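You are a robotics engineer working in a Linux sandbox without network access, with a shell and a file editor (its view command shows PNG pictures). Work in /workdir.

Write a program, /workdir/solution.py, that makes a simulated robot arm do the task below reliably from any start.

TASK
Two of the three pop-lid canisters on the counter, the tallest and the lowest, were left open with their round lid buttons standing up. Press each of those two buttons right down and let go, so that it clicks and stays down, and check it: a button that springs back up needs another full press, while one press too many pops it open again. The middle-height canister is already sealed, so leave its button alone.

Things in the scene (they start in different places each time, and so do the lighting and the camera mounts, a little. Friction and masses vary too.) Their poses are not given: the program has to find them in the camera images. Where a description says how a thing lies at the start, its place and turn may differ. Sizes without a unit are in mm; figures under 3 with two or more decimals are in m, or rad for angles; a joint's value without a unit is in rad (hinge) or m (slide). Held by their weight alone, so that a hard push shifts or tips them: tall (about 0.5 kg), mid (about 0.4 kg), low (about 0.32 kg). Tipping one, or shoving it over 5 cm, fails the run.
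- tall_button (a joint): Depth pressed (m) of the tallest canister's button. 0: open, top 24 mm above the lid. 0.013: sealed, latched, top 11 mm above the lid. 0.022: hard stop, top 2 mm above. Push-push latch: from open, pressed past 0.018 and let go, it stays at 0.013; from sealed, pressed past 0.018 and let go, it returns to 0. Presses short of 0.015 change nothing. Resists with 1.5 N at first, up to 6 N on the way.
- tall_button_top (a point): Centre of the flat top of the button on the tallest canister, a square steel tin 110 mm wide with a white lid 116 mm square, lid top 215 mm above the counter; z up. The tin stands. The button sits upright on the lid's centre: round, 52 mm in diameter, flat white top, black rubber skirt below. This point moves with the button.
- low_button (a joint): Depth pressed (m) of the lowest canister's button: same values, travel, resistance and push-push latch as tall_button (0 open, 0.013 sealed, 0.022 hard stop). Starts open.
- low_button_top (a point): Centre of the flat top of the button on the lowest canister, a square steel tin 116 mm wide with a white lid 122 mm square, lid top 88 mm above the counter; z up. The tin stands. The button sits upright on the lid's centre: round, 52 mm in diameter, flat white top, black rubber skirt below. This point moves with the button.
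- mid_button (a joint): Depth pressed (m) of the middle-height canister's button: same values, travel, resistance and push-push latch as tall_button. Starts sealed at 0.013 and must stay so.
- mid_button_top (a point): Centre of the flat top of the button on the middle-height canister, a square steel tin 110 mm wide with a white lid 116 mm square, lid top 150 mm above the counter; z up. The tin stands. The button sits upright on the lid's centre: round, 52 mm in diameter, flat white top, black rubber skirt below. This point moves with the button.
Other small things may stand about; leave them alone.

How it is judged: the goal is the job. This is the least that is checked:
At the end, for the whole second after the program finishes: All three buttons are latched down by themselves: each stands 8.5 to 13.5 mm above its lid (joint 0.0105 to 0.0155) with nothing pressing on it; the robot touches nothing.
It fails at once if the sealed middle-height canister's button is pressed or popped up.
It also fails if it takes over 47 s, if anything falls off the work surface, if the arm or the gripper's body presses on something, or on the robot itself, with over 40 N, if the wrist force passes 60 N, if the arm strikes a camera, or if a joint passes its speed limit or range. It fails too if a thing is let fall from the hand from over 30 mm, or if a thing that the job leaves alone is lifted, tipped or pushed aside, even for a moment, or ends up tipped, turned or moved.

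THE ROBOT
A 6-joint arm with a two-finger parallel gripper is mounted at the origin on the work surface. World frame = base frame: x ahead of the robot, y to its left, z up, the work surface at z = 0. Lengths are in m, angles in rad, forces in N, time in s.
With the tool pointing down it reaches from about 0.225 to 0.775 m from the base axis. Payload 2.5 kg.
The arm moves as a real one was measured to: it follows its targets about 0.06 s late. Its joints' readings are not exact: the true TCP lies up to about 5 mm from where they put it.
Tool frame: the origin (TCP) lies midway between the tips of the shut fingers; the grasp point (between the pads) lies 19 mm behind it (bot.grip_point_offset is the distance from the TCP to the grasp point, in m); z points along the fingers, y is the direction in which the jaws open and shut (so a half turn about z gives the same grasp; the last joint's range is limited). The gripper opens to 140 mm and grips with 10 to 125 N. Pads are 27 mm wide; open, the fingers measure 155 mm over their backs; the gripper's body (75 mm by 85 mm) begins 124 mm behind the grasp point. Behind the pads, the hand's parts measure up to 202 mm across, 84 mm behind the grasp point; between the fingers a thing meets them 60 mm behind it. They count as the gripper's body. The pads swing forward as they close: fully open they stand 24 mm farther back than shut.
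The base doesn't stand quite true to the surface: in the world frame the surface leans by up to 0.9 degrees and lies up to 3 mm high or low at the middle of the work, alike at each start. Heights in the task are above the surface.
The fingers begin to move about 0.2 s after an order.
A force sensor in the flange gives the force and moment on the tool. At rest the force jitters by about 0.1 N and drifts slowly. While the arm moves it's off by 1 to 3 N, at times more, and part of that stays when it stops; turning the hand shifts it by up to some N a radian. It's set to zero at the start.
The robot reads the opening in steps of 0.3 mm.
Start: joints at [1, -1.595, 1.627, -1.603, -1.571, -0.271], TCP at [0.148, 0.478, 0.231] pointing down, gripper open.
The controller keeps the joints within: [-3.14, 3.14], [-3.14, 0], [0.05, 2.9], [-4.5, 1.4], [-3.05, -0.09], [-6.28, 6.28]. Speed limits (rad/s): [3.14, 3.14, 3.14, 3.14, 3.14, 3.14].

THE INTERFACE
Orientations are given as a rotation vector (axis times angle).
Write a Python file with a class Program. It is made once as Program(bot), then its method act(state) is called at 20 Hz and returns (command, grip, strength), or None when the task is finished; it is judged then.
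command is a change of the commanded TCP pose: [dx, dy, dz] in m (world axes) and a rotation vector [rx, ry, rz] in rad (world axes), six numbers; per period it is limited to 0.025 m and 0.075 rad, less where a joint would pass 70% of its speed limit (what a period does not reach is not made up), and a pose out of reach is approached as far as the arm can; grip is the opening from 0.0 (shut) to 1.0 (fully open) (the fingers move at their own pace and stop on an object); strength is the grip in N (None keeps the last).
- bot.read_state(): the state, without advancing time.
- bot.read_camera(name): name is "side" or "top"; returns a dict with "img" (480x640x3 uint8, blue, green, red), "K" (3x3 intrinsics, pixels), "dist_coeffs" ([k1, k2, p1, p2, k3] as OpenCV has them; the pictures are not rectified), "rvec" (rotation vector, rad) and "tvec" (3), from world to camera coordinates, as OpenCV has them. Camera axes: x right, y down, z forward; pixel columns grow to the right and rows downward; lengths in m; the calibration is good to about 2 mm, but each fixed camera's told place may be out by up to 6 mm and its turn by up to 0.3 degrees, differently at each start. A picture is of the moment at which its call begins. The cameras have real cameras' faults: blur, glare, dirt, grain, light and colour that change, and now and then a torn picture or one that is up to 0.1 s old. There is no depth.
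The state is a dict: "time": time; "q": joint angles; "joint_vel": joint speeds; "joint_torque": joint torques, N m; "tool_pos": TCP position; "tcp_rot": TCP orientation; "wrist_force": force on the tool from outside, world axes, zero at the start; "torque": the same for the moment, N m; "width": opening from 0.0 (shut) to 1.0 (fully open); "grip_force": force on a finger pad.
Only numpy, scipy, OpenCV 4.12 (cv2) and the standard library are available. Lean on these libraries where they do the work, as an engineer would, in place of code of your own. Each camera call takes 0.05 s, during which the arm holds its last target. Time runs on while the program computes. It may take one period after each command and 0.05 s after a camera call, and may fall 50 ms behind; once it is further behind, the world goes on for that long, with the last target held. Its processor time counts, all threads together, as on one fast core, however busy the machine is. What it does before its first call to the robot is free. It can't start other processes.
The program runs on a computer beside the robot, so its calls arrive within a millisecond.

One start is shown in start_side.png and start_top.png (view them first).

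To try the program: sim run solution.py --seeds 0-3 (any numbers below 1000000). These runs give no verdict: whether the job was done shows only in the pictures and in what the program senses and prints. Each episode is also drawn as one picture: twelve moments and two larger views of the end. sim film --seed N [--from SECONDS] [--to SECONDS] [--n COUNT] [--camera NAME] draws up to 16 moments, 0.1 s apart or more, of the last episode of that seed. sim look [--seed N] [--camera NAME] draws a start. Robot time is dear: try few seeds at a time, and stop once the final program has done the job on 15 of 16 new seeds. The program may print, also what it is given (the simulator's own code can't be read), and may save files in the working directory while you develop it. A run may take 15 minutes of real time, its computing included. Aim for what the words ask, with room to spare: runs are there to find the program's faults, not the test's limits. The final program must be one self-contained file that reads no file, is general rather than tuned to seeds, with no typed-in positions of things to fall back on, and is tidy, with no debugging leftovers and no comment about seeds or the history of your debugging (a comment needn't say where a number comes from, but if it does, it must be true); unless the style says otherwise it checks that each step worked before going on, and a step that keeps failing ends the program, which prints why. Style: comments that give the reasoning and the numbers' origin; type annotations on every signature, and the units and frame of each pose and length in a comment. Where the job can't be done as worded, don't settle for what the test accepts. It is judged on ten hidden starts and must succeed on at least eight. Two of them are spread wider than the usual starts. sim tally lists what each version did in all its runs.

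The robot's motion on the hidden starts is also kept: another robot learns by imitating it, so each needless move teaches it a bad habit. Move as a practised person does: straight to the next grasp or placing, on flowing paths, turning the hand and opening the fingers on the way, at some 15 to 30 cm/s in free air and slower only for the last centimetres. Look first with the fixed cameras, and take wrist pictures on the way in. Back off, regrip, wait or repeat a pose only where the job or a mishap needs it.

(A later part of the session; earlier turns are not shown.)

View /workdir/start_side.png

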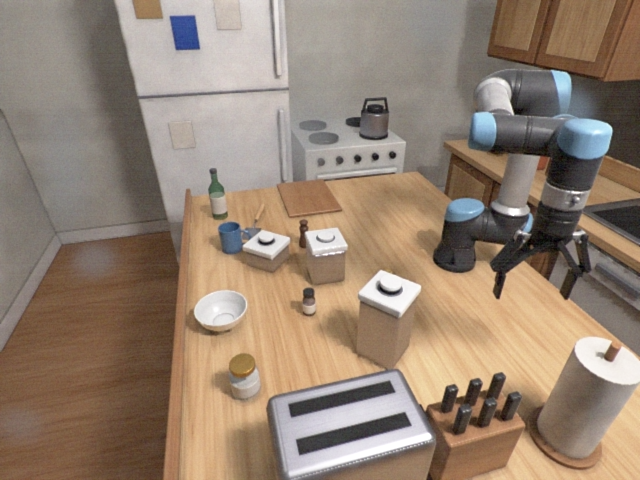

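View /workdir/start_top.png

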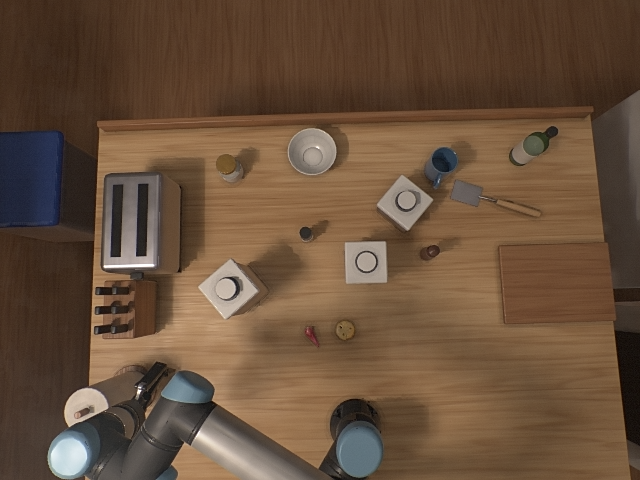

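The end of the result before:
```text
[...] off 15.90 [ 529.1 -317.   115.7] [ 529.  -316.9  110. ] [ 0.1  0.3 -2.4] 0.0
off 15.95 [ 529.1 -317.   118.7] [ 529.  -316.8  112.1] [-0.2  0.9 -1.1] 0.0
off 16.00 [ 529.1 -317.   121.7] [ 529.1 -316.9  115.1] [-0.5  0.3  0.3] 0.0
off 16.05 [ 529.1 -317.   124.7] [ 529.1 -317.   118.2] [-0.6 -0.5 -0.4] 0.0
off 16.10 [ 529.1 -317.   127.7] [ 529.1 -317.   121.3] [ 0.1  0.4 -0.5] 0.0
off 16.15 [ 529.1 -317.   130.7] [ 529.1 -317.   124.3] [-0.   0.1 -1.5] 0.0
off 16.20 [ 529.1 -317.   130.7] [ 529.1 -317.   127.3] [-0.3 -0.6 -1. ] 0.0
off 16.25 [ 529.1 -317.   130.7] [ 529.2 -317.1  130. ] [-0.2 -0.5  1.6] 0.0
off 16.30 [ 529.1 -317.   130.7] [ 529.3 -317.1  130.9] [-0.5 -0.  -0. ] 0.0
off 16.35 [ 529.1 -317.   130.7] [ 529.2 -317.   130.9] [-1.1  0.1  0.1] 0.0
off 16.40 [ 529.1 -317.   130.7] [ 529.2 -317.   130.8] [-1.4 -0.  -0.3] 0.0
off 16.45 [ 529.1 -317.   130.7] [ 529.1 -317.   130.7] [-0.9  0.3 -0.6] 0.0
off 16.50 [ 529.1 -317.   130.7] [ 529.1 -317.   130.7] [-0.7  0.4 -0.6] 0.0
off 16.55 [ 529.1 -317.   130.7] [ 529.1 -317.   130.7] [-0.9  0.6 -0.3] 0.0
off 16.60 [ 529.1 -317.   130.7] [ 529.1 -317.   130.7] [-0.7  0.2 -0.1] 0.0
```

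View /workdir/pics/film_5_0.png

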